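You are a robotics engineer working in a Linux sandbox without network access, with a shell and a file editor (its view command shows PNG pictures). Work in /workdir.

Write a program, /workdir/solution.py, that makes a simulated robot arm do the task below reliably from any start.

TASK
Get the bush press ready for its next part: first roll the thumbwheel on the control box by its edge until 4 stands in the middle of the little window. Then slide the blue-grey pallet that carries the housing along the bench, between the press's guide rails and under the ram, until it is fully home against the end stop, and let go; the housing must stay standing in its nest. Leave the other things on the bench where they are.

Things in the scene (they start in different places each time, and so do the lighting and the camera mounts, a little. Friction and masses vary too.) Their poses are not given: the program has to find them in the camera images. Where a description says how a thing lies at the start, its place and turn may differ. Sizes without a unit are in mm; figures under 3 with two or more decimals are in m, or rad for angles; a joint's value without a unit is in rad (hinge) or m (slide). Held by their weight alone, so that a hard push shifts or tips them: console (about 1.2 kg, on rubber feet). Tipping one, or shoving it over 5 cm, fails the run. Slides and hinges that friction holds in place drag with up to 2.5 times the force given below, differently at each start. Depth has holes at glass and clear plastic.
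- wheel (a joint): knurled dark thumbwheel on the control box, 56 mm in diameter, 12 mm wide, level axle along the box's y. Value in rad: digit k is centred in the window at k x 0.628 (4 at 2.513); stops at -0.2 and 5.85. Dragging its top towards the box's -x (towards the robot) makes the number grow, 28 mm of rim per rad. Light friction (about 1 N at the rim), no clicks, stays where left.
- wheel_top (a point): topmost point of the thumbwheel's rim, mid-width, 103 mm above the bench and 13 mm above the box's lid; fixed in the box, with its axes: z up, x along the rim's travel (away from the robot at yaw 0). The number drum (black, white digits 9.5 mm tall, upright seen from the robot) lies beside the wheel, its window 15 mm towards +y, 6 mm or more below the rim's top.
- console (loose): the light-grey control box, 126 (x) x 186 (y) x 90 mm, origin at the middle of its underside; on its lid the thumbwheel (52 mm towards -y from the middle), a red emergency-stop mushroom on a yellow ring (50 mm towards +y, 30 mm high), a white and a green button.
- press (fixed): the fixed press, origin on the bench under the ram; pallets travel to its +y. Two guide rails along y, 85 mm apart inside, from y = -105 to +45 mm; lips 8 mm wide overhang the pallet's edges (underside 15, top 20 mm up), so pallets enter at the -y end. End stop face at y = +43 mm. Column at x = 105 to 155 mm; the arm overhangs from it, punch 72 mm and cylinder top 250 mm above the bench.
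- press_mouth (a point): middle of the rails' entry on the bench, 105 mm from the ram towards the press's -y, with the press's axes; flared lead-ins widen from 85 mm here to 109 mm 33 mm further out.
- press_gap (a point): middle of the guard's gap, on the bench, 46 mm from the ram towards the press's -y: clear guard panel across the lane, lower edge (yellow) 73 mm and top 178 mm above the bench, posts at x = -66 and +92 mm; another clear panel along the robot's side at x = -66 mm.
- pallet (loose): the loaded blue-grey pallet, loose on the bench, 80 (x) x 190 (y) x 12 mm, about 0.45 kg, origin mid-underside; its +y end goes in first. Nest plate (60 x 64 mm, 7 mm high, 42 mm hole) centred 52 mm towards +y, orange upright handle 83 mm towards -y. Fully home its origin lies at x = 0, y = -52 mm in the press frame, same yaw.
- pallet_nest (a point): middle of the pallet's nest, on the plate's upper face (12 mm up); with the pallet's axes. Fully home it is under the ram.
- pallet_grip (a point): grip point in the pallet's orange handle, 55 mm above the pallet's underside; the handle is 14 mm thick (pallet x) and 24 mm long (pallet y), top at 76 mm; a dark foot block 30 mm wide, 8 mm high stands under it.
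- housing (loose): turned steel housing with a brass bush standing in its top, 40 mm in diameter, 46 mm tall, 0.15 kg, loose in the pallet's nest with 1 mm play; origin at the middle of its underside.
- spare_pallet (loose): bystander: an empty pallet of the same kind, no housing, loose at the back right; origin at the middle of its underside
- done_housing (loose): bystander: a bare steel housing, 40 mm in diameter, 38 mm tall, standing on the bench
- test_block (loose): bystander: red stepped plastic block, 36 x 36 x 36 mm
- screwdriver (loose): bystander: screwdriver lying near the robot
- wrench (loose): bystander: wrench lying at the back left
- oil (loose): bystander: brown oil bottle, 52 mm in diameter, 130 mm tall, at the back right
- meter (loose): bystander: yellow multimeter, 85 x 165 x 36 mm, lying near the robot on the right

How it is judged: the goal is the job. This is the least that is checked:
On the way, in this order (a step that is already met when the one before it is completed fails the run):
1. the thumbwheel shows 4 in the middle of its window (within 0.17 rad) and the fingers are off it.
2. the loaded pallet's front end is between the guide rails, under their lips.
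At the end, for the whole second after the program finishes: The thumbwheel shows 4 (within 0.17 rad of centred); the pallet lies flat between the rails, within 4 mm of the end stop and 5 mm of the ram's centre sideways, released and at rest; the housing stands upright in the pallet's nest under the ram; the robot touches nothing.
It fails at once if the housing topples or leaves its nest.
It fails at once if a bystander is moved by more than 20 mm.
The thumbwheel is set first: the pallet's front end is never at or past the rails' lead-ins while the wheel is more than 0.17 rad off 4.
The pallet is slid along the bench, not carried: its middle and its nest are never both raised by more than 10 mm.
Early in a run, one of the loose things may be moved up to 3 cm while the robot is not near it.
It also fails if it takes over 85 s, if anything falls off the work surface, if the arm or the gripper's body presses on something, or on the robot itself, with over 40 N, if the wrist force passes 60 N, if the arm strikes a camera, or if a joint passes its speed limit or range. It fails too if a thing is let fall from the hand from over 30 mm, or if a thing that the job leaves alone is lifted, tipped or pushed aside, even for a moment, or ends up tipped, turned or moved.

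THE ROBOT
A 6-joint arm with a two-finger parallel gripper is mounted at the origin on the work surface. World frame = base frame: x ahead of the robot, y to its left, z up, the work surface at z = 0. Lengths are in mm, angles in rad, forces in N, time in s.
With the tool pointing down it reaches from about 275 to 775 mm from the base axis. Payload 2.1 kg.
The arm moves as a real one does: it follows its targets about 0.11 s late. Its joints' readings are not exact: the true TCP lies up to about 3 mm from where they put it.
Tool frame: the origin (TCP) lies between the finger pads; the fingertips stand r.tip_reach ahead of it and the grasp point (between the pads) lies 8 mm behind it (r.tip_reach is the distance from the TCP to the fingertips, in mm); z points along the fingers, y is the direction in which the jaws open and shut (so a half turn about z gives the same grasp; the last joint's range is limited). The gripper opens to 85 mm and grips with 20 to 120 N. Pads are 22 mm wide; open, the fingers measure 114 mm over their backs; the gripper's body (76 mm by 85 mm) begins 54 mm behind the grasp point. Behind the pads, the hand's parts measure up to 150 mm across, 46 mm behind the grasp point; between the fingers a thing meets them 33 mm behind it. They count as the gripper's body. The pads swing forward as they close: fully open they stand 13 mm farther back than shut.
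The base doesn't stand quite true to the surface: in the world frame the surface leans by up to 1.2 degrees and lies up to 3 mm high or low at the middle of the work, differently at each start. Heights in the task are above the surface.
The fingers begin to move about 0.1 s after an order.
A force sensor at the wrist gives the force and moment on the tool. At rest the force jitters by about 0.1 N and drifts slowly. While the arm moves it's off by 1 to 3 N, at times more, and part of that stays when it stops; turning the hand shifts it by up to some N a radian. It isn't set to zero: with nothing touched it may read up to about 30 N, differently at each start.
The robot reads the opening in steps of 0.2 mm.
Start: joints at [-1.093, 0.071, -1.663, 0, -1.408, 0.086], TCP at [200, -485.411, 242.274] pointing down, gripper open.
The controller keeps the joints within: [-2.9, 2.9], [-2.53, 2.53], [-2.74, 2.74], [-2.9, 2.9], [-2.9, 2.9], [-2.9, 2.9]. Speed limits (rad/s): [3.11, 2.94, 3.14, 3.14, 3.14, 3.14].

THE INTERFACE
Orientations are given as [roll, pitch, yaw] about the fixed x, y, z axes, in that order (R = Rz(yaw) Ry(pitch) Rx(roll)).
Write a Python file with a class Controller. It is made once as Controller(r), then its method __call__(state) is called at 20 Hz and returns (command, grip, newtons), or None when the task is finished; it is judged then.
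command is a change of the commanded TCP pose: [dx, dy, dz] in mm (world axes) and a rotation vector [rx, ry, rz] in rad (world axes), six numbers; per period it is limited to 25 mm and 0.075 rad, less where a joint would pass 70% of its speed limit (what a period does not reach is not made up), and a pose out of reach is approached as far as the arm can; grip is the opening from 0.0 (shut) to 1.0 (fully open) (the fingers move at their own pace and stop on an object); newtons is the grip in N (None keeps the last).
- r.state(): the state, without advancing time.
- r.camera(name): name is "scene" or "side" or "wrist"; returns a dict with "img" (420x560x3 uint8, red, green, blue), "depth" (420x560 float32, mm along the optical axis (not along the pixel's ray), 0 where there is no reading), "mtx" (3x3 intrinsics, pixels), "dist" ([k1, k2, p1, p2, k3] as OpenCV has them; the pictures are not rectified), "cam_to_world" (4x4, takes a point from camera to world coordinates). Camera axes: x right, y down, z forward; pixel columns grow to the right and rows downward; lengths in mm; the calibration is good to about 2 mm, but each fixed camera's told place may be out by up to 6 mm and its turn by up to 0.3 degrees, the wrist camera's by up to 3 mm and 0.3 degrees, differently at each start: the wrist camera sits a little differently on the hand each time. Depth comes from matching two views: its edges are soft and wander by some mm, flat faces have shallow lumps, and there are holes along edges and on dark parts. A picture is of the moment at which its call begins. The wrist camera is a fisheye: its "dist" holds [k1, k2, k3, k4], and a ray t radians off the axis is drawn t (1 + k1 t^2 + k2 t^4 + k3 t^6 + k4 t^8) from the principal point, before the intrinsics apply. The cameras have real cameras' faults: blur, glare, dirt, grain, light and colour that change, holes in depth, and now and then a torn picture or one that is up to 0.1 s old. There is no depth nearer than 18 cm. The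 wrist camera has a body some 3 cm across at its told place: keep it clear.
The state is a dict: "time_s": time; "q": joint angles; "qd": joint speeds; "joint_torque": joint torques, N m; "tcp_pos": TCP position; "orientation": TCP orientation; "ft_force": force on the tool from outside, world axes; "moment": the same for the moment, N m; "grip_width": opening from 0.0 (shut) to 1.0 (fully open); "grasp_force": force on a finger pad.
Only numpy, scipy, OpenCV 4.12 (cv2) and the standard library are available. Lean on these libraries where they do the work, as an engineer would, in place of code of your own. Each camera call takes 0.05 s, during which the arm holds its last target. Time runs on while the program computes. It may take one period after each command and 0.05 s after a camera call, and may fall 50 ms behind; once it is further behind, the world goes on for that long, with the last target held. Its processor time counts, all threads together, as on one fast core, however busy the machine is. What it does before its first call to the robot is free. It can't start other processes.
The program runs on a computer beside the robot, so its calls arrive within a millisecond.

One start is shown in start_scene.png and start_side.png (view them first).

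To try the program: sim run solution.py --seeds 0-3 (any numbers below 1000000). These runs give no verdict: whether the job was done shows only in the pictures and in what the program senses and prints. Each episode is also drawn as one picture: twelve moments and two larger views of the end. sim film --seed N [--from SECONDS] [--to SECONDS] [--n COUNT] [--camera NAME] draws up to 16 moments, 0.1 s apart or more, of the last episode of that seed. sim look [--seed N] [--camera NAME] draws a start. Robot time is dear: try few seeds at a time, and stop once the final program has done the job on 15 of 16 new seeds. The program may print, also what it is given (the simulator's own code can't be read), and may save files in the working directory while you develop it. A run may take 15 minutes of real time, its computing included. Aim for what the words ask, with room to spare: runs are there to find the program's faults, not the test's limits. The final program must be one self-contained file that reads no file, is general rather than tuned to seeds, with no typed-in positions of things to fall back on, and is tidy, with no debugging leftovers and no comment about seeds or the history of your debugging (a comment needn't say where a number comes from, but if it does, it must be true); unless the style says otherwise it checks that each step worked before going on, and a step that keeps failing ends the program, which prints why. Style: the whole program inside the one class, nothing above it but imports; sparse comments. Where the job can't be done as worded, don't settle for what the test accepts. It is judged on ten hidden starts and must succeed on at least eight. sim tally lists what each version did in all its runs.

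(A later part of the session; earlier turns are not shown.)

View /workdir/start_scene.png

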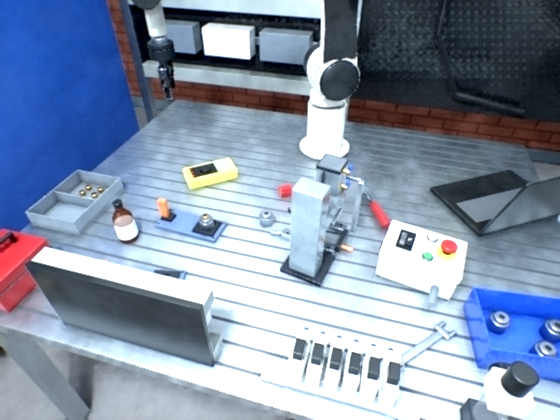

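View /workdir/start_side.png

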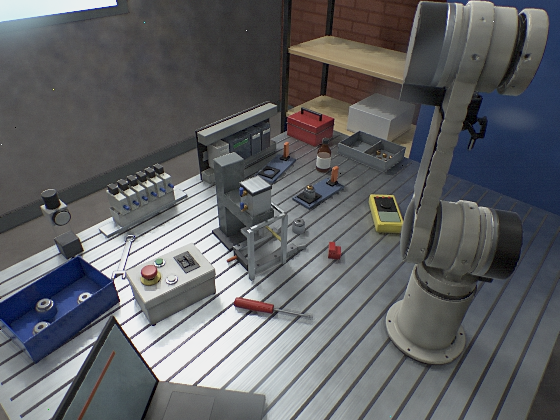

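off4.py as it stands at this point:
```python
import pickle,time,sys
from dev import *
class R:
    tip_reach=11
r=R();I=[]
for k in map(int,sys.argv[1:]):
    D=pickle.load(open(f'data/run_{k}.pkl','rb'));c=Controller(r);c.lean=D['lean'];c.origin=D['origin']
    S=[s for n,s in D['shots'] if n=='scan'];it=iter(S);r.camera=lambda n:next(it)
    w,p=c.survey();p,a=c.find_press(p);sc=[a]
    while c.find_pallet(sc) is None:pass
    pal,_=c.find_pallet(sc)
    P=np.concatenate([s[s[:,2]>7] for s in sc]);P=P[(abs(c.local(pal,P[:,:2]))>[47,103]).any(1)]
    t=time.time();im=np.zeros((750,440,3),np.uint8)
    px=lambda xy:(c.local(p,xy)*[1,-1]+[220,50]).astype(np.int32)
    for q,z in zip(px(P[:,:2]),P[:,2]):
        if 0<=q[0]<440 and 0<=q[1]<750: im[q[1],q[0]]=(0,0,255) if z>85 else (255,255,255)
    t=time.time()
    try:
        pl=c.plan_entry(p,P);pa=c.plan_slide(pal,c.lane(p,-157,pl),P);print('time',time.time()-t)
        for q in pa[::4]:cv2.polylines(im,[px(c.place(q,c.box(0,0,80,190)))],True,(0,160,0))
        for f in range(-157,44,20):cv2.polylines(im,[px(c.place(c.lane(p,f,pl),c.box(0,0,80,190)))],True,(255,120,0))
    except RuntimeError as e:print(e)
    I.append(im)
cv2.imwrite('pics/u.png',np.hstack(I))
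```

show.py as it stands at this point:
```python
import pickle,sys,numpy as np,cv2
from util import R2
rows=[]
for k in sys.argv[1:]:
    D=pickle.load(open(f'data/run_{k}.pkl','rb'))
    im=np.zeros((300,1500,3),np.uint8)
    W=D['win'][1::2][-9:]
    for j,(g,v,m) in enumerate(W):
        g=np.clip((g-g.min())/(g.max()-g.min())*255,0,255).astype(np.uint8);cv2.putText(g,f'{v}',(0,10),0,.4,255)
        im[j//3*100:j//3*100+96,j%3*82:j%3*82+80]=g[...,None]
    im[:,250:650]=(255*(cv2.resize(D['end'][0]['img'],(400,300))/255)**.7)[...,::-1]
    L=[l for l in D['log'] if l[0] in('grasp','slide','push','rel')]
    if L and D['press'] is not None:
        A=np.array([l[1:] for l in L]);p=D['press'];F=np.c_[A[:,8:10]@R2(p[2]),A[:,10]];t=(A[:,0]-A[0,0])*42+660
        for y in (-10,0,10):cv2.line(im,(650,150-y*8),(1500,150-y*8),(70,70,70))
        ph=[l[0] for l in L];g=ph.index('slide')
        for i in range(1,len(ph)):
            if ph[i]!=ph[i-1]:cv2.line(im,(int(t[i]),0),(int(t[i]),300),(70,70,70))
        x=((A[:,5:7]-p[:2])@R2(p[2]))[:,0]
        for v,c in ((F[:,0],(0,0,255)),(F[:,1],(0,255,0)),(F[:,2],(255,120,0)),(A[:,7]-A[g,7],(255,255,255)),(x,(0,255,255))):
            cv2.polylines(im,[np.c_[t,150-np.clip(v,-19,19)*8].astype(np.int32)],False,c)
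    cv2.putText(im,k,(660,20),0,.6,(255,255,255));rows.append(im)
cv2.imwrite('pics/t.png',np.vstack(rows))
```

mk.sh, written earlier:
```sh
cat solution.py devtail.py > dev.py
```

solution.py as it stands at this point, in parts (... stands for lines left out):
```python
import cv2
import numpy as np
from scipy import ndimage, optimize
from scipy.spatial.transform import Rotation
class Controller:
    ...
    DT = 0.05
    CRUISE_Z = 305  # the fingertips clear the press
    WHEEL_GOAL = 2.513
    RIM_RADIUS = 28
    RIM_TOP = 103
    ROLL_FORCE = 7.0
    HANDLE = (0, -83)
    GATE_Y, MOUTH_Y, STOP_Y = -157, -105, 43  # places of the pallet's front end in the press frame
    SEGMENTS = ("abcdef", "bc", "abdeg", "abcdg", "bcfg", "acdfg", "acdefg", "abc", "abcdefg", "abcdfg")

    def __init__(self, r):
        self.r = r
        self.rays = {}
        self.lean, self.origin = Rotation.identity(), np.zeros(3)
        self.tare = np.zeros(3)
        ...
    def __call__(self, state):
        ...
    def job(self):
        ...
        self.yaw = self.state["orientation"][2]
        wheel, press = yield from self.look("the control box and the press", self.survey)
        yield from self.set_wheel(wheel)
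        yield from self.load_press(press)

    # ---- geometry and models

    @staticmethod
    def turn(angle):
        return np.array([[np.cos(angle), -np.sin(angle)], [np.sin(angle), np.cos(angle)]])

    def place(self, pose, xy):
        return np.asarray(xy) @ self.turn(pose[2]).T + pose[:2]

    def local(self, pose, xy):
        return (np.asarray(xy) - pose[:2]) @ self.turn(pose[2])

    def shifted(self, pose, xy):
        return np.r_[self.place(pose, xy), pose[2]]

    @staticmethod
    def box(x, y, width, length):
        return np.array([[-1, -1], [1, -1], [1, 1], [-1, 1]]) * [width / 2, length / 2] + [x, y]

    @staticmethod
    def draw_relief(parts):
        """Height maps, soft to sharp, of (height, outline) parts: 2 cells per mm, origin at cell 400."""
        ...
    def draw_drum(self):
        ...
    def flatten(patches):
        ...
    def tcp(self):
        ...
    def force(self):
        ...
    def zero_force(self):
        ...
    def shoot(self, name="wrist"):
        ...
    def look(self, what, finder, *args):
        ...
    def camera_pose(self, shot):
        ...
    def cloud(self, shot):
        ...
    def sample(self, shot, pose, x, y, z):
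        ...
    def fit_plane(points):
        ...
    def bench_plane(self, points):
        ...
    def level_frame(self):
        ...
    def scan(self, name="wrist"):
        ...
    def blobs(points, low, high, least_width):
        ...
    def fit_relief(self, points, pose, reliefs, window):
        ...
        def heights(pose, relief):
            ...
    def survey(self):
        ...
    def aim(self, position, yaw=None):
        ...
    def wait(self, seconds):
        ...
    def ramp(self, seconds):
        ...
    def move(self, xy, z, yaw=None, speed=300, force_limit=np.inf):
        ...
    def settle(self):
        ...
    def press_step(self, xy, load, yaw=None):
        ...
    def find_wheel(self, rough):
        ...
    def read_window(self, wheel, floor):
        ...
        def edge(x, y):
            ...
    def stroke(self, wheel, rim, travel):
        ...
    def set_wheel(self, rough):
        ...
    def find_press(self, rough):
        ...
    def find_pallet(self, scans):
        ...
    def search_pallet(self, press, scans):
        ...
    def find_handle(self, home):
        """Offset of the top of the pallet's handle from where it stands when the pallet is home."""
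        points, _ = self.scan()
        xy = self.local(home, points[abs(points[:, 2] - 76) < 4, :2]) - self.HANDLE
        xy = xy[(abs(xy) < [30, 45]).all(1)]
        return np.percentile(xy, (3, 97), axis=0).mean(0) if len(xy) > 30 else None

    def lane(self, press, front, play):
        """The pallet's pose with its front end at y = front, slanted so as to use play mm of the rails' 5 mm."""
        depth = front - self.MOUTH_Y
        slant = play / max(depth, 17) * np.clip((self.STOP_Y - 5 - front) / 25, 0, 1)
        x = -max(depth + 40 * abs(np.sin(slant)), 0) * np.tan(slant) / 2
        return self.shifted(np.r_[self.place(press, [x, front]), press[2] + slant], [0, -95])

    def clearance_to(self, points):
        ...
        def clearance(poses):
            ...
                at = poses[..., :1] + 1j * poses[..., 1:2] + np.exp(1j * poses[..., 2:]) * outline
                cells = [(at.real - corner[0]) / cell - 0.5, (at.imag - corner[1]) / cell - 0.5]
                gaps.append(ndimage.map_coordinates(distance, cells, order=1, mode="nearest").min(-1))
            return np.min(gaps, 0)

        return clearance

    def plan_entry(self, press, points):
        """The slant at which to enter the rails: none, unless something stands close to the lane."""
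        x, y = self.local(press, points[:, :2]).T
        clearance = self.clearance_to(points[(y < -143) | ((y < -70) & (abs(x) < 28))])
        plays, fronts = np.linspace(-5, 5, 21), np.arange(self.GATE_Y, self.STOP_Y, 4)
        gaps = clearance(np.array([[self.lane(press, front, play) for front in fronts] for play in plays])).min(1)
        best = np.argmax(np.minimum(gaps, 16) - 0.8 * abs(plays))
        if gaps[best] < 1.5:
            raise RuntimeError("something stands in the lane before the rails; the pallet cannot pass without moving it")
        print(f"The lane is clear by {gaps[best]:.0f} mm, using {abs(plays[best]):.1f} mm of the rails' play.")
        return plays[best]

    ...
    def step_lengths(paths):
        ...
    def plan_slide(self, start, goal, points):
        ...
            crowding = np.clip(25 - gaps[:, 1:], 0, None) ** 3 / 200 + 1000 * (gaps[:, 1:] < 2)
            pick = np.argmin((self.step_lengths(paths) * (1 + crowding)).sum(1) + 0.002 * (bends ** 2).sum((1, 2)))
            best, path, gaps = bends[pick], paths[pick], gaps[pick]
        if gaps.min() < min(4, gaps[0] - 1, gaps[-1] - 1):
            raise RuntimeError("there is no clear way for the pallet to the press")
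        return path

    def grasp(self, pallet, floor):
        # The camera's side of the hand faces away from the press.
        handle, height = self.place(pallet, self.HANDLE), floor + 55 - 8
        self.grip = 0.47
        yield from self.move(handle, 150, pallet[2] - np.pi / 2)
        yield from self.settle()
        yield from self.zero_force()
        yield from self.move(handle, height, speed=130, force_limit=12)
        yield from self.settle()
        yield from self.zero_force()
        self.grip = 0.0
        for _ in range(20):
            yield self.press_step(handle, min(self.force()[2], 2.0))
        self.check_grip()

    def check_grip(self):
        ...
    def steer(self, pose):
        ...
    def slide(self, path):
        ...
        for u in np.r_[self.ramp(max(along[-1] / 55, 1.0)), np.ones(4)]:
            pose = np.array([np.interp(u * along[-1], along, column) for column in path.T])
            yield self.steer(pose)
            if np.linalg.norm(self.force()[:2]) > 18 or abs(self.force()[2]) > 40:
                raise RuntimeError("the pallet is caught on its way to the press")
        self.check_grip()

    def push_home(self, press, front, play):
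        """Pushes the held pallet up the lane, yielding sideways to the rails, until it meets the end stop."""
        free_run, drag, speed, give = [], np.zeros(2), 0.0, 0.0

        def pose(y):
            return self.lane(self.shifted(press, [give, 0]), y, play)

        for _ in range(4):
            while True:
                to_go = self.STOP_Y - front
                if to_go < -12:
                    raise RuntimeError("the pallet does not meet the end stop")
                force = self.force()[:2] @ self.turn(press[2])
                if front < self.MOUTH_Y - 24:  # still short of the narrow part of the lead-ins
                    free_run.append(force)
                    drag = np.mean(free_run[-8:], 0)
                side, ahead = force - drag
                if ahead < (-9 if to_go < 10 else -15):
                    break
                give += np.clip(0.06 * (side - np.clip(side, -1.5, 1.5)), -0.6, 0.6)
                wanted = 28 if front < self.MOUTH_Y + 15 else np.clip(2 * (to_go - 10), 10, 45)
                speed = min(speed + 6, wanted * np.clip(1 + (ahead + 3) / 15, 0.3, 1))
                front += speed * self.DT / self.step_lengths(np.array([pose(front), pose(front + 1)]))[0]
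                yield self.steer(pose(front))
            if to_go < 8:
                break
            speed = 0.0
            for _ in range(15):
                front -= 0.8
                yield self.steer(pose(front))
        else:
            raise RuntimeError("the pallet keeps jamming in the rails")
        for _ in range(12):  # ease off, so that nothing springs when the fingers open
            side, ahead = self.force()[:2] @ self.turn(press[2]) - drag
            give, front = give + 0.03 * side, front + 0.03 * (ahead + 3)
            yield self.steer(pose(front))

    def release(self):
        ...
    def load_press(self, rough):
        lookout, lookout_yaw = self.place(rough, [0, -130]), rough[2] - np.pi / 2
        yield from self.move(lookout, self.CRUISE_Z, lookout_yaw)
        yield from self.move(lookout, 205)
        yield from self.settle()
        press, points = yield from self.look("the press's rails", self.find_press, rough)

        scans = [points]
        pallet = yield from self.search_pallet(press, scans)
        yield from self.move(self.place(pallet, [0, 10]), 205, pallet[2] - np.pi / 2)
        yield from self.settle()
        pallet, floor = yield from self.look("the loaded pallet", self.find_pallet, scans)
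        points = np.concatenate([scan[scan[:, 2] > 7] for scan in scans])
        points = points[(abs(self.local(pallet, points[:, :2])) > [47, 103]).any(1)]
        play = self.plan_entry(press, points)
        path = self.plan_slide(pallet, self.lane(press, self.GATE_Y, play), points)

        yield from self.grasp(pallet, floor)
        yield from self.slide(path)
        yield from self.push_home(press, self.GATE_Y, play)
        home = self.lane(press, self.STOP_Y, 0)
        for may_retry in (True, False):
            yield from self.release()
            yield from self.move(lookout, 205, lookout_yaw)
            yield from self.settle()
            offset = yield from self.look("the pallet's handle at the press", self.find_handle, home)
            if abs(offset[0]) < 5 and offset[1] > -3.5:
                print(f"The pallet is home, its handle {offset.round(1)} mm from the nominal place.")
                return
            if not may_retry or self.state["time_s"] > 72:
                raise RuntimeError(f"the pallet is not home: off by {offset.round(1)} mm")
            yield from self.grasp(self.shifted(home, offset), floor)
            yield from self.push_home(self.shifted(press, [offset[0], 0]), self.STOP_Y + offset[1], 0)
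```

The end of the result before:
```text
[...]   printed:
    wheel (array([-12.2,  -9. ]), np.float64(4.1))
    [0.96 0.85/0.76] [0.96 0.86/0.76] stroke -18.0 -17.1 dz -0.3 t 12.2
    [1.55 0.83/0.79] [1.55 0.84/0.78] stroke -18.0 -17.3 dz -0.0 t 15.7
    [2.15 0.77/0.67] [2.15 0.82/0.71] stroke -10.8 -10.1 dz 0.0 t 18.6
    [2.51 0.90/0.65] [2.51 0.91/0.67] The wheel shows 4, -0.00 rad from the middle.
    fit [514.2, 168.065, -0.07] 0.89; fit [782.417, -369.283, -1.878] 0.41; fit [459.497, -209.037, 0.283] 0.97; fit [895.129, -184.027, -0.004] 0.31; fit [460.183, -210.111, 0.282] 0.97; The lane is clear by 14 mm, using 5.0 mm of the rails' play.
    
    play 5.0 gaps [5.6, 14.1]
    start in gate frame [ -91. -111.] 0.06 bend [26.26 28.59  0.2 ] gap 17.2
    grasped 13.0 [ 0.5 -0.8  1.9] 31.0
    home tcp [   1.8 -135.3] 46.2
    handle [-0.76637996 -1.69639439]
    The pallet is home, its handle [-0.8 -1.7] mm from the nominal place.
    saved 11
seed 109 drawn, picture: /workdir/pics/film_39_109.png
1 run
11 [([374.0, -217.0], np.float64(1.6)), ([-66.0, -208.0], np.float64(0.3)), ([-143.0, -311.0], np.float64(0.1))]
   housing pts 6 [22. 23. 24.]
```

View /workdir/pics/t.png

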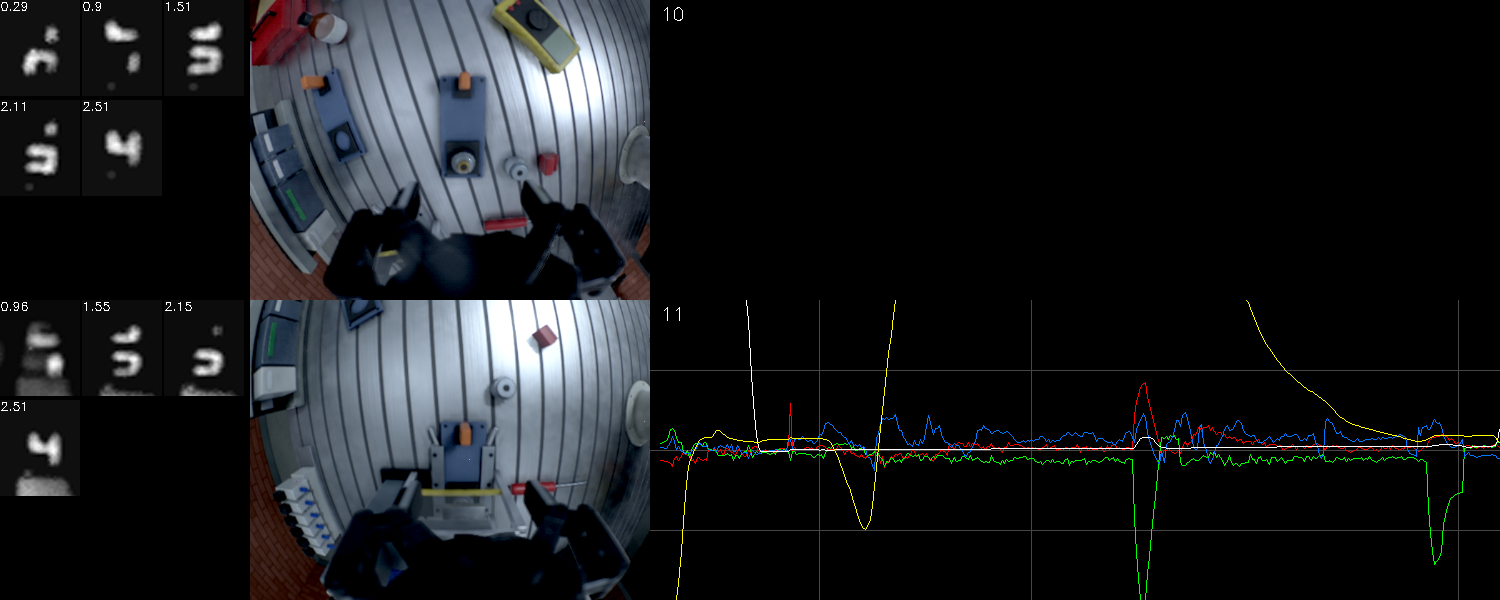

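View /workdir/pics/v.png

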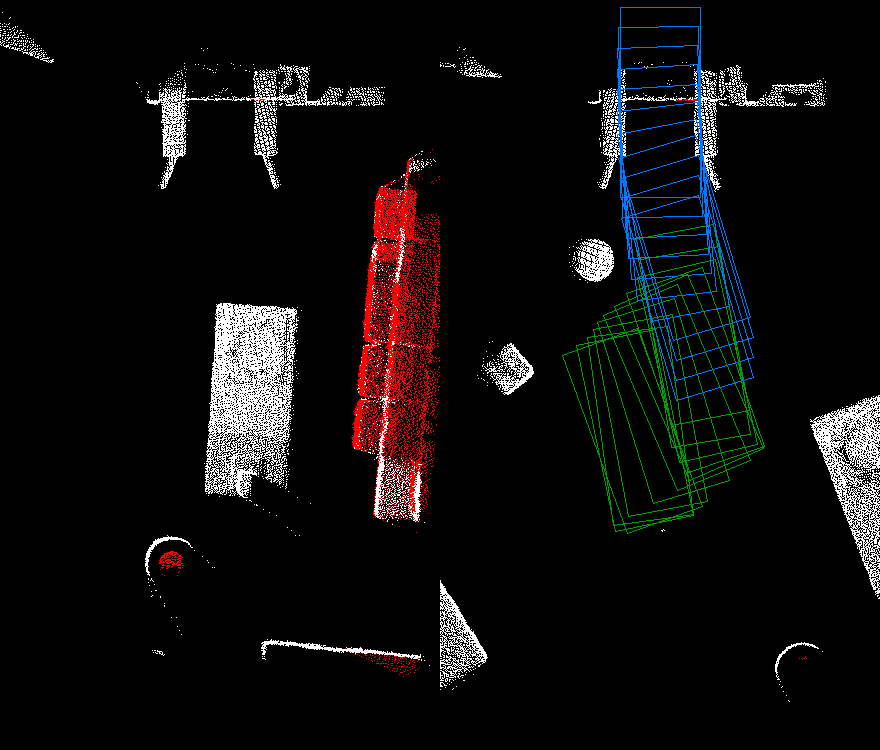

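```bash
cd /workdir; python3 - <<'E'
s=open('solution.py').read()
a=s.index('    def lane(self');b=s.index('        x = -max(depth')
s=s[:a]+'''    def lane(self, press, front, entry=STRAIGHT):
        """The pallet's pose with its front end at y = front.

        entry is (play, hold): the pallet slants by play / hold until it is hold mm into the rails,
        and from there on by as much as uses up play mm of their 5 mm.
        """
        (play, hold), depth = entry, front - self.MOUTH_Y
        slant = play / max(depth, hold) * np.clip((self.STOP_Y - 5 - front) / 25, 0, 1)
'''+s[b:]
s=s.replace('''    SEGMENTS =''','''    STRAIGHT = (0, 1)  # an entry into the rails without slant
    SEGMENTS =''')
a=s.index('        plays, fronts =');b=s.index('    @staticmethod\n    def step_lengths')
s=s[:a]+'''        fronts = np.arange(self.GATE_Y, self.STOP_Y, 4)

        def gap(entry):
            return clearance(np.array([self.lane(press, front, entry) for front in fronts])).min()

        gaps = {self.STRAIGHT: gap(self.STRAIGHT)}
        if gaps[self.STRAIGHT] < 15:
            sizes = (1, 2, 3, 4, 4.5, 5)
            entries = [(side * play, hold) for side in (-1, 1) for play in sizes for hold in (17, 25, 40, 60)]
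            gaps.update((entry, gap(entry)) for entry in entries)
        passable = [entry for entry in gaps if gaps[entry] >= 1.5]
        if not passable:
            raise RuntimeError("something stands in the lane to the rails; the pallet cannot pass without moving it")
        best = max(passable, key=lambda e: np.interp(gaps[e], [0, 10, 18], [0, 10, 12]) - abs(e[0]) * (0.6 + 8 / e[1]))
        print(f"The lane is clear by {gaps[best]:.0f} mm at an entry slant of {best[0] / best[1]:+.2f} rad.")
        return best

'''+s[b:]
s=s.replace("def push_home(self, press, front, play)","def push_home(self, press, front, entry=STRAIGHT)").replace("[give, 0]), y, play)","[give, 0]), y, entry)")
s=s.replace("play = self.plan_entry","entry = self.plan_entry").replace("self.GATE_Y, play)","self.GATE_Y, entry)").replace("self.lane(press, self.STOP_Y, 0)","self.lane(press, self.STOP_Y)").replace("self.STOP_Y + offset[1], 0)","self.STOP_Y + offset[1])")
s=s.replace("wanted = 28 if front < self.MOUTH_Y + 15 else","wanted = 22 if front < self.MOUTH_Y + 20 else")
open('solution.py','w').write(s)
d=open('devtail.py').read()
a=d.index('    def plan_entry');b=d.index('    def grasp(s')
open('devtail.py','w').write(d[:a]+d[b:])
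E
sh mk.sh; OMP_NUM_THREADS=1 python3 off4.py 5 6 8 11 | grep -v '^$' | sed 's/.*; //'; sim run dev.py --seeds 109 | tail -9;  python3 show.py 12; python3 chk.py 12; awk 'length>120' solution.py
```

View /workdir/pics/t.png

```bash
cd /workdir; cat solution.py
```

```text
The lane is clear by 6 mm at an entry slant of +0.20 rad.
start in gate frame [ -52. -265.] -0.53 bend [32.43 64.53  0.24] gap 8.6
time 0.20746302604675293
The lane is clear by 18 mm at an entry slant of -0.12 rad.
start in gate frame [ -96. -158.] -0.49 bend [4.05 8.16 0.02] gap 18.1
time 0.22937846183776855
The lane is clear by 11 mm at an entry slant of -0.16 rad.
start in gate frame [-42. -24.] 0.58 bend [14.83 13.51  0.06] gap 12.3
time 0.22528553009033203
The lane is clear by 9 mm at an entry slant of +0.08 rad.
start in gate frame [ -45. -126.] 0.27 bend [61.01 15.13  0.14] gap 10.2
time 0.19443035125732422
    
    start in gate frame [ -45. -126.] 0.27 bend [61.01 15.13  0.14] gap 10.2
    grasped 13.0 [ 0.4 -0.8  1.6] 31.0
    home tcp [   0.4 -135.4] 44.4
    handle [-2.2990742  -1.56634196]
    The pallet is home, its handle [-2.3 -1.6] mm from the nominal place.
    saved 12
seed 109 drawn, picture: /workdir/pics/film_40_109.png
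1 run
12 [([374.0, -217.0], np.float64(1.8)), ([-66.0, -208.0], np.float64(0.3)), ([-143.0, -311.0], np.float64(0.4))]
   housing pts 3 [23. 24. 25.]
        self.press_relief = self.draw_relief([(12, self.box(110, 0, 110, 110)), (14, flare), (14, flare * [-1, 1])] + rails)
```

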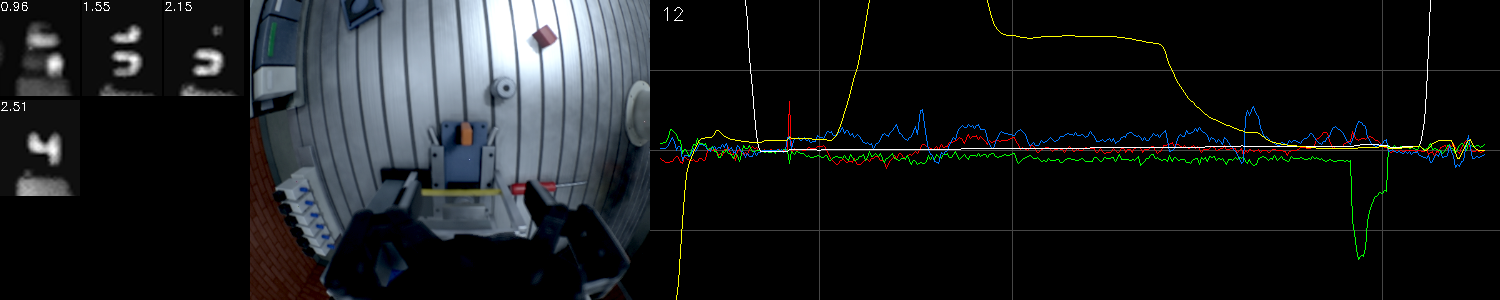

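```text
import cv2
import numpy as np
from scipy import ndimage, optimize
from scipy.spatial.transform import Rotation


class Controller:
    """Sets the thumbwheel to 4, then slides the loaded pallet home in the press.

    Works in a bench frame (z = 0 on the surface, mm); a pose on the bench is (x, y, yaw).
    """

    DT = 0.05
    CRUISE_Z = 305  # the fingertips clear the press
    WHEEL_GOAL = 2.513
    RIM_RADIUS = 28
    RIM_TOP = 103
    ROLL_FORCE = 7.0
    HANDLE = (0, -83)
    GATE_Y, MOUTH_Y, STOP_Y = -157, -105, 43  # places of the pallet's front end in the press frame
    STRAIGHT = (0, 1)  # an entry into the rails without slant
    SEGMENTS = ("abcdef", "bc", "abdeg", "abcdg", "bcfg", "acdfg", "acdefg", "abc", "abcdefg", "abcdfg")

    def __init__(self, r):
        self.r = r
        self.rays = {}
        self.lean, self.origin = Rotation.identity(), np.zeros(3)
        self.tare = np.zeros(3)
        self.grip, self.newtons = 1.0, 80.0
        self.windows = self.draw_drum()
        rails = [(20, self.box(side * 45.6, -30, 22, 150)) for side in (-1, 1)]
        flare = np.array([[42.5, -105], [54.5, -138], [60, -136], [48.5, -105]])
        self.press_relief = self.draw_relief([(12, self.box(110, 0, 110, 110)), (14, flare), (14, flare * [-1, 1])] + rails)
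        self.pallet_relief = self.draw_relief(
            [(12, self.box(0, 0, 80, 190)), (19, self.box(0, 52, 60, 64)), (20, self.box(0, -80, 30, 30))])
        self.steps = self.job()

    def __call__(self, state):
        self.state = state
        try:
            return next(self.steps), self.grip, self.newtons
        except StopIteration:
            return None
        except RuntimeError as why:
            print("Stopped:", why)
            return None

    def job(self):
        self.level_frame()
        self.position = self.tcp()
        self.orientation = self.lean.inv() * Rotation.from_euler("xyz", self.state["orientation"])
        self.yaw = self.state["orientation"][2]
        wheel, press = yield from self.look("the control box and the press", self.survey)
        yield from self.set_wheel(wheel)
        yield from self.load_press(press)

    # ---- geometry and models

    @staticmethod
    def turn(angle):
        return np.array([[np.cos(angle), -np.sin(angle)], [np.sin(angle), np.cos(angle)]])

    def place(self, pose, xy):
        return np.asarray(xy) @ self.turn(pose[2]).T + pose[:2]

    def local(self, pose, xy):
        return (np.asarray(xy) - pose[:2]) @ self.turn(pose[2])

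    def shifted(self, pose, xy):
        return np.r_[self.place(pose, xy), pose[2]]

    @staticmethod
    def box(x, y, width, length):
        return np.array([[-1, -1], [1, -1], [1, 1], [-1, 1]]) * [width / 2, length / 2] + [x, y]

    @staticmethod
    def draw_relief(parts):
        """Height maps, soft to sharp, of (height, outline) parts: 2 cells per mm, origin at cell 400."""
        relief = np.zeros((801, 801), np.float32)
        for height, outline in parts:
            cv2.fillPoly(relief, [np.round(outline[:, ::-1] * 2 + 400).astype(np.int32)], height)
        return [cv2.GaussianBlur(relief, (0, 0), sigma) for sigma in (14, 5, 2)]

    def draw_drum(self):
        """The window as the camera would see it at each 0.01 rad, with a few sideways shifts."""
        h, w = 3.8, 2.7
        bars = dict(a=(h, h, -w, w), g=(0, 0, -w, w), d=(-h, -h, -w, w),
                    b=(0, h, -w, -w), c=(-h, 0, -w, -w), f=(0, h, w, w), e=(-h, 0, w, w))
        along, across = np.arange(628)[:, None] * 0.2, np.arange(-40, 41) * 0.2
        strip = np.zeros((628, 81))
        for digit, lit in enumerate(self.SEGMENTS):
            u = (along - digit * 12.56 + 62.8) % 125.6 - 62.8
            for u0, u1, v0, v1 in (bars[name] for name in lit):
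                inside = np.minimum(np.minimum(u - u0, u1 - u), np.minimum(across - v0, v1 - across)) + 0.9
                strip = np.maximum(strip, np.clip(inside / 0.2 + 0.5, 0, 1))
        strip = (ndimage.gaussian_filter(strip, 4.5, mode="wrap") + 0.05) ** 0.6
        strip = np.pad(strip, ((28, 28), (0, 0)), "wrap").astype(np.float32)
        return self.flatten(np.lib.stride_tricks.sliding_window_view(strip, (57, 61))[:, 4:17:2, ::2, ::2])

    @staticmethod
    def flatten(patches):
        """Patches as unit vectors, with their brightness and its slope (glare) taken out."""
        rows, columns = np.indices(patches.shape[-2:]).reshape(2, -1)
        slopes = np.linalg.qr(np.c_[np.ones(len(rows)), rows, columns])[0].astype(np.float32)
        vectors = patches.reshape(*patches.shape[:-2], -1)
        vectors = vectors - vectors @ slopes @ slopes.T
        return vectors / (np.linalg.norm(vectors, axis=-1, keepdims=True) + 1e-6)

    # ---- sensing

    def tcp(self):
        return self.lean.inv().apply(self.state["tcp_pos"] - self.origin)

    def force(self):
        return self.lean.inv().apply(self.state["ft_force"]) - self.tare

    def zero_force(self):
        readings = []
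        for _ in range(3):
            yield np.zeros(6)
            readings.append(self.force())
        self.tare = self.tare + np.mean(readings, 0)

    def shoot(self, name="wrist"):
        shot = dict(self.r.camera(name), name=name)
        shot["dist"] = np.asarray(shot["dist"], float)
        return shot

    def look(self, what, finder, *args):
        """Calls finder until it gives a result, stepping aside in between to dodge glare and dirt."""
        here = np.r_[self.position[:2], self.yaw]
        for aside in (0, 0, 22, -22, 40, -40):
            if aside:
                yield from self.move(self.place(here, [0, aside]), self.position[2], speed=150)
                yield from self.settle()
            found = finder(*args)
            yield np.zeros(6)
            if found is not None:
                return found
        raise RuntimeError(f"cannot make out {what}")

    def camera_pose(self, shot):
        back = self.lean.inv().as_matrix()
        return back @ shot["cam_to_world"][:3, :3], back @ (shot["cam_to_world"][:3, 3] - self.origin)

    def cloud(self, shot):
        name, depth = shot["name"], shot["depth"]
        if name not in self.rays:
            pixels = np.indices(depth.shape)[::-1].reshape(2, -1).T[:, None].astype(float, order="C")
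            model = cv2.fisheye if name == "wrist" else cv2
            flat = model.undistortPoints(pixels, shot["mtx"], shot["dist"]).reshape(*depth.shape, 2)
            self.rays[name] = np.dstack([flat, np.ones(depth.shape)])
        seen = (depth > 0) & (np.linalg.norm(self.rays[name], axis=2) < 2.2)
        rotation, eye = self.camera_pose(shot)
        return (self.rays[name][seen] * depth[seen, None]) @ rotation.T + eye

    def sample(self, shot, pose, x, y, z):
        """The wrist picture's brightness at a grid of points given in the frame of pose."""
        x, y, z = np.broadcast_arrays(x, y, z)
        rotation, eye = self.camera_pose(shot)
        rays = (np.dstack([self.place(pose, np.dstack([x, y])), z]) - eye) @ rotation
        flat = (rays[..., :2] / rays[..., 2:]).reshape(-1, 1, 2)
        pixels = cv2.fisheye.distortPoints(flat, shot["mtx"], shot["dist"]).reshape(*x.shape, 2)
        grey = cv2.cvtColor(shot["img"], cv2.COLOR_RGB2GRAY).astype(np.float32)
        ring = np.array([[1, 1, 1], [1, 0, 1], [1, 1, 1]], np.uint8)
        grey = np.clip(grey, cv2.erode(grey, ring), cv2.dilate(grey, ring))  # removes stuck pixels
        return cv2.remap(grey, pixels.astype(np.float32), None, cv2.INTER_CUBIC)

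    @staticmethod
    def fit_plane(points):
        if len(points) < 100:
            raise RuntimeError("too few depth readings to fit a surface")
        basis = np.c_[points[:, :2], np.ones(len(points))]
        plane = np.array([0, 0, np.median(points[:, 2])])
        for band in (15, 8, 5, 3, 3):
            near = abs(points[:, 2] - basis @ plane) < band
            plane = np.linalg.lstsq(basis[near], points[near, 2], rcond=None)[0]
        return plane

    def bench_plane(self, points):
        x, y, z = points.T
        return self.fit_plane(points[(abs(z) < 25) & (x > 200) & (x < 800) & (abs(y) < 520)][::5])

    def level_frame(self):
        planes = [self.bench_plane(self.cloud(self.shoot(name))) for name in ("scene", "side", "wrist")]
        a, b, c = np.mean(planes, 0)
        self.lean, self.origin = Rotation.from_rotvec([b, -a, 0]), np.array([0, 0, c])

    def scan(self, name="wrist"):
        """Points with their heights above the bench as this picture sees it, and that plane."""
        points = self.cloud(self.shoot(name))
        plane = self.bench_plane(points)
        points[:, 2] -= points[:, :2] @ plane[:2] + plane[2]
        return points, plane

    @staticmethod
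    def blobs(points, low, high, least_width):
        """Patches between two heights, as (centre, short side, long side, long side's heading)."""
        corner, cell = np.array([150, -700]), 3
        xy = points[(points[:, 2] > low) & (points[:, 2] < high), :2]
        grid = np.histogramdd((xy - corner) / cell, (260, 460), ((0, 260), (0, 460)))[0] > 0
        grid = cv2.morphologyEx(grid.astype(np.uint8), cv2.MORPH_CLOSE, np.ones((3, 3), np.uint8))
        disc = cv2.getStructuringElement(cv2.MORPH_ELLIPSE, (least_width // cell | 1,) * 2)
        grid = cv2.morphologyEx(grid, cv2.MORPH_OPEN, disc)
        found = []
        for outline in cv2.findContours(grid, cv2.RETR_EXTERNAL, cv2.CHAIN_APPROX_SIMPLE)[0]:
            centre, (a, b), degrees = cv2.minAreaRect(((outline[:, 0, ::-1] + 0.5) * cell + corner).astype(np.float32))
            found.append((np.array(centre), min(a, b), max(a, b), np.radians(degrees + 90 * (b > a))))
        return found

    def fit_relief(self, points, pose, reliefs, window):
        """Refines pose on the low points in window (x, y, width, length); also gives the share that agrees."""
        inside = (abs(self.local(pose, points[:, :2]) - window[:2]) < np.array(window[2:]) / 2).all(1)
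        points = points[inside & (points[:, 2] < 26)]
        if len(points) < 500:
            return pose, 0.0
        points = points[::len(points) // 6000 + 1]

        def heights(pose, relief):
            return ndimage.map_coordinates(relief, self.local(pose, points[:, :2]).T * 2 + 400, order=1)

        for relief in reliefs:
            pose = optimize.least_squares(lambda p: heights(p, relief) - points[:, 2], pose, loss="soft_l1",
                                          f_scale=3, x_scale=[1, 1, 0.01], max_nfev=12).x
        model = heights(pose, reliefs[-1])
        raised = model > 10
        return pose, np.sum(raised & (abs(model - points[:, 2]) < 4)) / max(raised.sum(), 200)

    def survey(self):
        """Rough poses of the wheel and the press from the fixed cameras."""
        points = np.concatenate([self.scan(name)[0] for name in ("scene", "side")])
        lids = [b for b in self.blobs(points, 82, 125, 45) if 105 < b[1] < 165 and 160 < b[2] < 230]
        tops = [b[0] for b in self.blobs(points, 243, 268, 27) if 35 < b[1] and b[2] < 110]
        presses = [(ram, column - ram) for ram in tops for column in tops
                   if column[0] > ram[0] and abs(np.linalg.norm(column - ram) - 130) < 20]
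        if not lids or not presses:
            return None
        centre, _, _, heading = min(lids, key=lambda b: abs(b[1] - 130) + abs(b[2] - 190))
        ram, (dx, dy) = presses[0]
        return self.shifted(np.r_[centre, heading % np.pi - np.pi / 2], [0, -52]), np.r_[ram, np.arctan2(dy, dx)]

    # ---- motion

    def aim(self, position, yaw=None):
        self.yaw = self.yaw if yaw is None else yaw
        orientation = Rotation.from_euler("xyz", [np.pi, 0, self.yaw])
        command = self.lean.apply([position - self.position, (orientation * self.orientation.inv()).as_rotvec()])
        self.position, self.orientation = np.array(position, float), orientation
        return command.ravel()

    def wait(self, seconds):
        for _ in range(round(seconds / self.DT)):
            yield np.zeros(6)

    def ramp(self, seconds):
        u = np.linspace(0, 1, int(max(seconds, 0.25) / self.DT) + 2)[1:]
        return u * u * (3 - 2 * u)

    def move(self, xy, z, yaw=None, speed=300, force_limit=np.inf):
        start, shift = self.position, np.r_[xy, z] - self.position
        first, swing = self.yaw, 0 if yaw is None else yaw - self.yaw
        for u in self.ramp(1.5 * max(np.linalg.norm(shift) / speed, abs(swing) / 1.3)):
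            yield self.aim(start + shift * u, first + swing * u)
            if np.linalg.norm(self.force()) > force_limit:
                yield from self.move(start[:2], start[2])
                raise RuntimeError("the hand met something in its way")

    def settle(self):
        """Waits for the arm, and makes up any motion that the controller left out."""
        goal = self.position
        for _ in range(3):
            yield from self.wait(0.35)
            if np.linalg.norm(self.tcp() - goal) < 3:
                return
            yield from self.wait(0.3)
            self.position = self.tcp()
            self.orientation = self.lean.inv() * Rotation.from_euler("xyz", self.state["orientation"])
            yield from self.move(goal[:2], goal[2], speed=100)
        raise RuntimeError("the arm does not reach its target")

    def press_step(self, xy, load, yaw=None):
        """One period towards xy, regulating the height so as to bear down with load."""
        rise = np.clip(0.025 * (self.force()[2] - load), -0.25, 0.4)
        return self.aim(np.r_[xy, self.position[2] + rise], yaw)

    # ---- thumbwheel

    def find_wheel(self, rough):
        """The wheel's pose from the dark 70 x 40 bezel round it, and the bench's height under it."""
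        shot = self.shoot()
        points = self.cloud(shot)
        x, y = self.local(rough, points[:, :2]).T
        lid = points[(abs(x) < 70) & (abs(y - 50) < 100) & (abs(points[:, 2] - 90) < 15)]
        floor = np.r_[rough[:2], 1] @ self.fit_plane(lid) - 90
        span = np.arange(-100, 100, 0.5)
        grey = self.sample(shot, rough, span[:, None], span, floor + 92)
        low, high = np.percentile(grey[100:-100, 100:-100], (5, 85))
        for share in (0.5, 0.4, 0.6, 0.3, 0.7, 0.2, 0.8):
            dark = (grey < low + share * (high - low)).astype(np.uint8)
            dark = cv2.morphologyEx(dark, cv2.MORPH_OPEN, np.ones((5, 5), np.uint8))
            for outline in cv2.findContours(dark, cv2.RETR_LIST, cv2.CHAIN_APPROX_SIMPLE)[0]:
                outline = span[outline[:, 0, ::-1]].astype(np.float32)
                centre, (a, b), degrees = cv2.minAreaRect(outline)
                twist = np.radians((degrees + 90 * (b > a) + 90) % 180 - 90)
                right_size = abs(max(a, b) - 70) < 4 and abs(min(a, b) - 40) < 4
                if right_size and abs(twist) < 0.4 and cv2.contourArea(outline) > 0.88 * a * b:
                    return self.shifted(np.r_[self.place(rough, centre), rough[2] + twist], [0, -7]), floor
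        return None
< truncated lines 309-342 >
...(self.place(wheel, [(u - 0.5) * travel, 0]), self.ROLL_FORCE)
            if np.linalg.norm(self.force()[:2]) > 8:  # the wheel is at a stop
                break
        last = self.tcp()
        yield from self.move(self.position[:2], last[2] + 2.5)
        yield from self.wait(0.2)
        return self.local(wheel, last[:2])[0] - self.local(wheel, first[:2])[0], last[2]

    def set_wheel(self, rough):
        # With the jaws along the rim's travel the hand is narrow towards the press and the window stays in view.
        yield from self.move(self.position[:2], self.CRUISE_Z)
        yield from self.move(rough[:2], self.CRUISE_Z, rough[2] + np.pi / 2)
        yield from self.move(rough[:2], 210)
        yield from self.settle()
        wheel, floor = yield from self.look("the thumbwheel", self.find_wheel, rough)
        rim = floor + self.RIM_TOP + self.r.tip_reach
        self.grip = 0.0
        yield from self.move(wheel[:2], rim + 25, wheel[2] + np.pi / 2, speed=200)
        yield from self.settle()
        yield from self.zero_force()
        yield from self.move(wheel[:2], rim + 6, speed=60, force_limit=10)
        yield from self.wait(0.25)

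        # Two half digits can pass for another pair, so the readings are pooled from stroke to stroke.
        values = (np.arange(628) * 0.01 + 0.3) % 6.28 - 0.3
        belief = np.zeros(628)
        for _ in range(13):
            match = np.zeros(628)
            for _ in range(2):
                reading, wheel = yield from self.look("the number in the window", self.read_window, wheel, floor)
                match += reading / 2
            belief += match
            value = values[belief.argmax()]
            sure = belief.max() - belief[abs(values - value) > 0.3].max() > 0.06
            error = self.WHEEL_GOAL - value
            if sure and abs(error) < 0.05 and abs(values[match.argmax()] - self.WHEEL_GOAL) < 0.05:
                break
            reach = 18 if sure else 7
            travel = -np.sign(error) * np.clip(abs(error) * self.RIM_RADIUS + 0.6, 0 if sure else 4, reach)
            made, rim = yield from self.stroke(wheel, rim, travel)
            belief = np.roll(belief, round(-100 * made / self.RIM_RADIUS))
            belief = 0.7 * ndimage.maximum_filter1d(belief, 21, mode="wrap")
        else:
            raise RuntimeError("the thumbwheel does not come to 4")
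        print(f"The wheel shows 4, {-error:+.2f} rad from the middle.")
        yield from self.move(self.position[:2], 210)
        self.grip = 1.0
        yield from self.move(self.position[:2], self.CRUISE_Z)

    # ---- pallet

    def find_press(self, rough):
        points, _ = self.scan()
        mouth = (0, -72, 150, 150)
        for offset in ([0, 0], [10, 0], [-10, 0], [0, 12], [0, -12]):
            pose, agreement = self.fit_relief(points, self.shifted(rough, offset), self.press_relief, mouth)
            if agreement > 0.8 and abs(pose[2] - rough[2]) < 0.2:
                return pose, points
        return None

    def find_pallet(self, scans):
        """The pallet that carries a housing, and the bench's height under its handle. Adds its scan to scans."""
        points, plane = self.scan()
        scans.append(points)
        handles = [b[0] for b in self.blobs(points, 66, 84, 3) if 10 < b[2] < 45]
        housings = [b[0] for b in self.blobs(points, 38, 63, 9) if 15 < b[2] < 60]
        for handle in handles:
            for housing in housings:
                dx, dy = housing - handle
                if abs(np.hypot(dx, dy) - 135) > 18:
                    continue
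                guess = self.shifted(np.r_[handle, np.arctan2(-dx, dy)], np.negative(self.HANDLE))
                pose, agreement = self.fit_relief(points, guess, self.pallet_relief, (0, 0, 116, 226))
                if agreement > 0.85 and abs(self.local(pose, [handle, housing]) - [self.HANDLE, [0, 52]]).max() < 17:
                    return pose, np.r_[self.place(pose, self.HANDLE), 1] @ plane
        return None

    def search_pallet(self, press, scans):
        """Sweeps round the robot's base from the press's entry until the loaded pallet is in view."""
        spot = self.place(press, [0, -350])
        spot *= min(1, 620 / np.linalg.norm(spot))
        for angle in (0, -0.25, -0.5, 0.12):
            yield from self.move(self.turn(angle) @ spot, 290)
            yield from self.settle()
            for _ in range(2):
                found = self.find_pallet(scans)
                yield np.zeros(6)
                if found is not None:
                    return found[0]
        raise RuntimeError("cannot find the loaded pallet")

    def find_handle(self, home):
        """Offset of the top of the pallet's handle from where it stands when the pallet is home."""
        points, _ = self.scan()
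        xy = self.local(home, points[abs(points[:, 2] - 76) < 4, :2]) - self.HANDLE
        xy = xy[(abs(xy) < [30, 45]).all(1)]
        return np.percentile(xy, (3, 97), axis=0).mean(0) if len(xy) > 30 else None

    def lane(self, press, front, entry=STRAIGHT):
        """The pallet's pose with its front end at y = front.

        entry is (play, hold): the pallet slants by play / hold until it is hold mm into the rails,
        and from there on by as much as uses up play mm of their 5 mm.
        """
        (play, hold), depth = entry, front - self.MOUTH_Y
        slant = play / max(depth, hold) * np.clip((self.STOP_Y - 5 - front) / 25, 0, 1)
        x = -max(depth + 40 * abs(np.sin(slant)), 0) * np.tan(slant) / 2
        return self.shifted(np.r_[self.place(press, [x, front]), press[2] + slant], [0, -95])

    def clearance_to(self, points):
        """Makes a function that gives, for pallet poses, how far pallet, hand and camera stay from the points."""
        corner, cell, shape = np.array([100, -800]), 2, (440, 660)
        bodies = []
        for height, corners in ((7, self.box(0, 0, 80, 190)), (85, self.box(0, -83, 146, 76)),
                                (150, self.box(0, -150, 70, 70))):
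            xy = (points[points[:, 2] > height, :2] - corner) / cell
            count = np.histogramdd(xy, shape, [(0, n) for n in shape])[0]
            taken = (count > 0) & (cv2.boxFilter(count, -1, (3, 3), normalize=False) > 5)
            distance = (cv2.distanceTransform((~taken).astype(np.uint8), cv2.DIST_L2, 5) - 0.25) * cell
            outline = np.linspace(corners, np.roll(corners, 1, 0), 16, endpoint=False).reshape(-1, 2)
            bodies.append((distance, outline @ [1, 1j]))

        def clearance(poses):
            gaps = []
            for distance, outline in bodies:
                at = poses[..., :1] + 1j * poses[..., 1:2] + np.exp(1j * poses[..., 2:]) * outline
                cells = [(at.real - corner[0]) / cell - 0.5, (at.imag - corner[1]) / cell - 0.5]
                gaps.append(ndimage.map_coordinates(distance, cells, order=1, mode="nearest").min(-1))
            return np.min(gaps, 0)

        return clearance

    def plan_entry(self, press, points):
        """The slant at which to enter the rails: none, unless something stands close to the lane."""
        x, y = self.local(press, points[:, :2]).T
        clearance = self.clearance_to(points[(y < -143) | ((y < -70) & (abs(x) < 28))])
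        fronts = np.arange(self.GATE_Y, self.STOP_Y, 4)

        def gap(entry):
            return clearance(np.array([self.lane(press, front, entry) for front in fronts])).min()

        gaps = {self.STRAIGHT: gap(self.STRAIGHT)}
        if gaps[self.STRAIGHT] < 15:
            sizes = (1, 2, 3, 4, 4.5, 5)
            entries = [(side * play, hold) for side in (-1, 1) for play in sizes for hold in (17, 25, 40, 60)]
            gaps.update((entry, gap(entry)) for entry in entries)
        passable = [entry for entry in gaps if gaps[entry] >= 1.5]
        if not passable:
            raise RuntimeError("something stands in the lane to the rails; the pallet cannot pass without moving it")
        best = max(passable, key=lambda e: np.interp(gaps[e], [0, 10, 18], [0, 10, 12]) - abs(e[0]) * (0.6 + 8 / e[1]))
        print(f"The lane is clear by {gaps[best]:.0f} mm at an entry slant of {best[0] / best[1]:+.2f} rad.")
        return best

    @staticmethod
    def step_lengths(paths):
        steps = np.diff(paths, axis=-2)
        return np.linalg.norm(steps[..., :2], axis=-1) + 120 * abs(steps[..., 2]) + 1e-6

    def plan_slide(self, start, goal, points):
        """A short, smooth run of pallet poses that keeps away from everything else."""
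        clearance = self.clearance_to(points)
        u = np.linspace(0, 1, 45)[:, None]
        straight, modes = start + (goal - start) * u, np.sin(np.pi * u * [1, 2, 3]) / [1, 2, 4]
        best, rng = np.zeros((3, 3)), np.random.default_rng(0)
        for spread in (70, 50, 35, 25, 15, 10, 6, 3):
            bends = best + spread * rng.normal(size=(30, 3, 3)) * (np.arange(30) > 0)[:, None, None]
            paths = straight + modes @ (bends * [1, 1, 0.006])
            gaps = clearance(paths)
            crowding = np.clip(25 - gaps[:, 1:], 0, None) ** 3 / 200 + 1000 * (gaps[:, 1:] < 2)
            pick = np.argmin((self.step_lengths(paths) * (1 + crowding)).sum(1) + 0.002 * (bends ** 2).sum((1, 2)))
            best, path, gaps = bends[pick], paths[pick], gaps[pick]
        if gaps.min() < min(4, gaps[0] - 1, gaps[-1] - 1):
            raise RuntimeError("there is no clear way for the pallet to the press")
        return path

    def grasp(self, pallet, floor):
        # The camera's side of the hand faces away from the press.
        handle, height = self.place(pallet, self.HANDLE), floor + 55 - 8
        self.grip = 0.47
        yield from self.move(handle, 150, pallet[2] - np.pi / 2)
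        yield from self.settle()
        yield from self.zero_force()
        yield from self.move(handle, height, speed=130, force_limit=12)
        yield from self.settle()
        yield from self.zero_force()
        self.grip = 0.0
        for _ in range(20):
            yield self.press_step(handle, min(self.force()[2], 2.0))
        self.check_grip()

    def check_grip(self):
        if abs(self.state["grip_width"] * 85 - 14) > 4:
            raise RuntimeError("the fingers do not hold the pallet's handle")

    def steer(self, pose):
        """One period towards a pose of the held pallet, keeping it lightly on the bench."""
        return self.press_step(self.place(pose, self.HANDLE), 1.5, pose[2] - np.pi / 2)

    def slide(self, path):
        along = np.r_[0, np.cumsum(self.step_lengths(path))]
        for u in np.r_[self.ramp(max(along[-1] / 55, 1.0)), np.ones(4)]:
            pose = np.array([np.interp(u * along[-1], along, column) for column in path.T])
            yield self.steer(pose)
            if np.linalg.norm(self.force()[:2]) > 18 or abs(self.force()[2]) > 40:
                raise RuntimeError("the pallet is caught on its way to the press")
        self.check_grip()

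    def push_home(self, press, front, entry=STRAIGHT):
        """Pushes the held pallet up the lane, yielding sideways to the rails, until it meets the end stop."""
        free_run, drag, speed, give = [], np.zeros(2), 0.0, 0.0

        def pose(y):
            return self.lane(self.shifted(press, [give, 0]), y, entry)

        for _ in range(4):
            while True:
                to_go = self.STOP_Y - front
                if to_go < -12:
                    raise RuntimeError("the pallet does not meet the end stop")
                force = self.force()[:2] @ self.turn(press[2])
                if front < self.MOUTH_Y - 24:  # still short of the narrow part of the lead-ins
                    free_run.append(force)
                    drag = np.mean(free_run[-8:], 0)
                side, ahead = force - drag
                if ahead < (-9 if to_go < 10 else -15):
                    break
                give += np.clip(0.06 * (side - np.clip(side, -1.5, 1.5)), -0.6, 0.6)
                wanted = 22 if front < self.MOUTH_Y + 20 else np.clip(2 * (to_go - 10), 10, 45)
                speed = min(speed + 6, wanted * np.clip(1 + (ahead + 3) / 15, 0.3, 1))
                front += speed * self.DT / self.step_lengths(np.array([pose(front), pose(front + 1)]))[0]
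                yield self.steer(pose(front))
            if to_go < 8:
                break
            speed = 0.0
            for _ in range(15):
                front -= 0.8
                yield self.steer(pose(front))
        else:
            raise RuntimeError("the pallet keeps jamming in the rails")
        for _ in range(12):  # ease off, so that nothing springs when the fingers open
            side, ahead = self.force()[:2] @ self.turn(press[2]) - drag
            give, front = give + 0.03 * side, front + 0.03 * (ahead + 3)
            yield self.steer(pose(front))

    def release(self):
        self.grip = 0.5
        yield from self.wait(0.8)
        if self.state["grip_width"] < 0.35:
            raise RuntimeError("the fingers do not open")
        yield from self.move(self.position[:2], 130, speed=150)
        self.grip = 1.0

    def load_press(self, rough):
        lookout, lookout_yaw = self.place(rough, [0, -130]), rough[2] - np.pi / 2
        yield from self.move(lookout, self.CRUISE_Z, lookout_yaw)
        yield from self.move(lookout, 205)
        yield from self.settle()
        press, points = yield from self.look("the press's rails", self.find_press, rough)

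        scans = [points]
        pallet = yield from self.search_pallet(press, scans)
        yield from self.move(self.place(pallet, [0, 10]), 205, pallet[2] - np.pi / 2)
        yield from self.settle()
        pallet, floor = yield from self.look("the loaded pallet", self.find_pallet, scans)
        points = np.concatenate([scan[scan[:, 2] > 7] for scan in scans])
        points = points[(abs(self.local(pallet, points[:, :2])) > [47, 103]).any(1)]
        entry = self.plan_entry(press, points)
        path = self.plan_slide(pallet, self.lane(press, self.GATE_Y, entry), points)

        yield from self.grasp(pallet, floor)
        yield from self.slide(path)
        yield from self.push_home(press, self.GATE_Y, entry)
        home = self.lane(press, self.STOP_Y)
        for may_retry in (True, False):
            yield from self.release()
            yield from self.move(lookout, 205, lookout_yaw)
            yield from self.settle()
            offset = yield from self.look("the pallet's handle at the press", self.find_handle, home)
            if abs(offset[0]) < 5 and offset[1] > -3.5:
                print(f"The pallet is home, its handle {offset.round(1)} mm from the nominal place.")
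                return
            if not may_retry or self.state["time_s"] > 72:
                raise RuntimeError(f"the pallet is not home: off by {offset.round(1)} mm")
            yield from self.grasp(self.shifted(home, offset), floor)
            yield from self.push_home(self.shifted(press, [offset[0], 0]), self.STOP_Y + offset[1])
```

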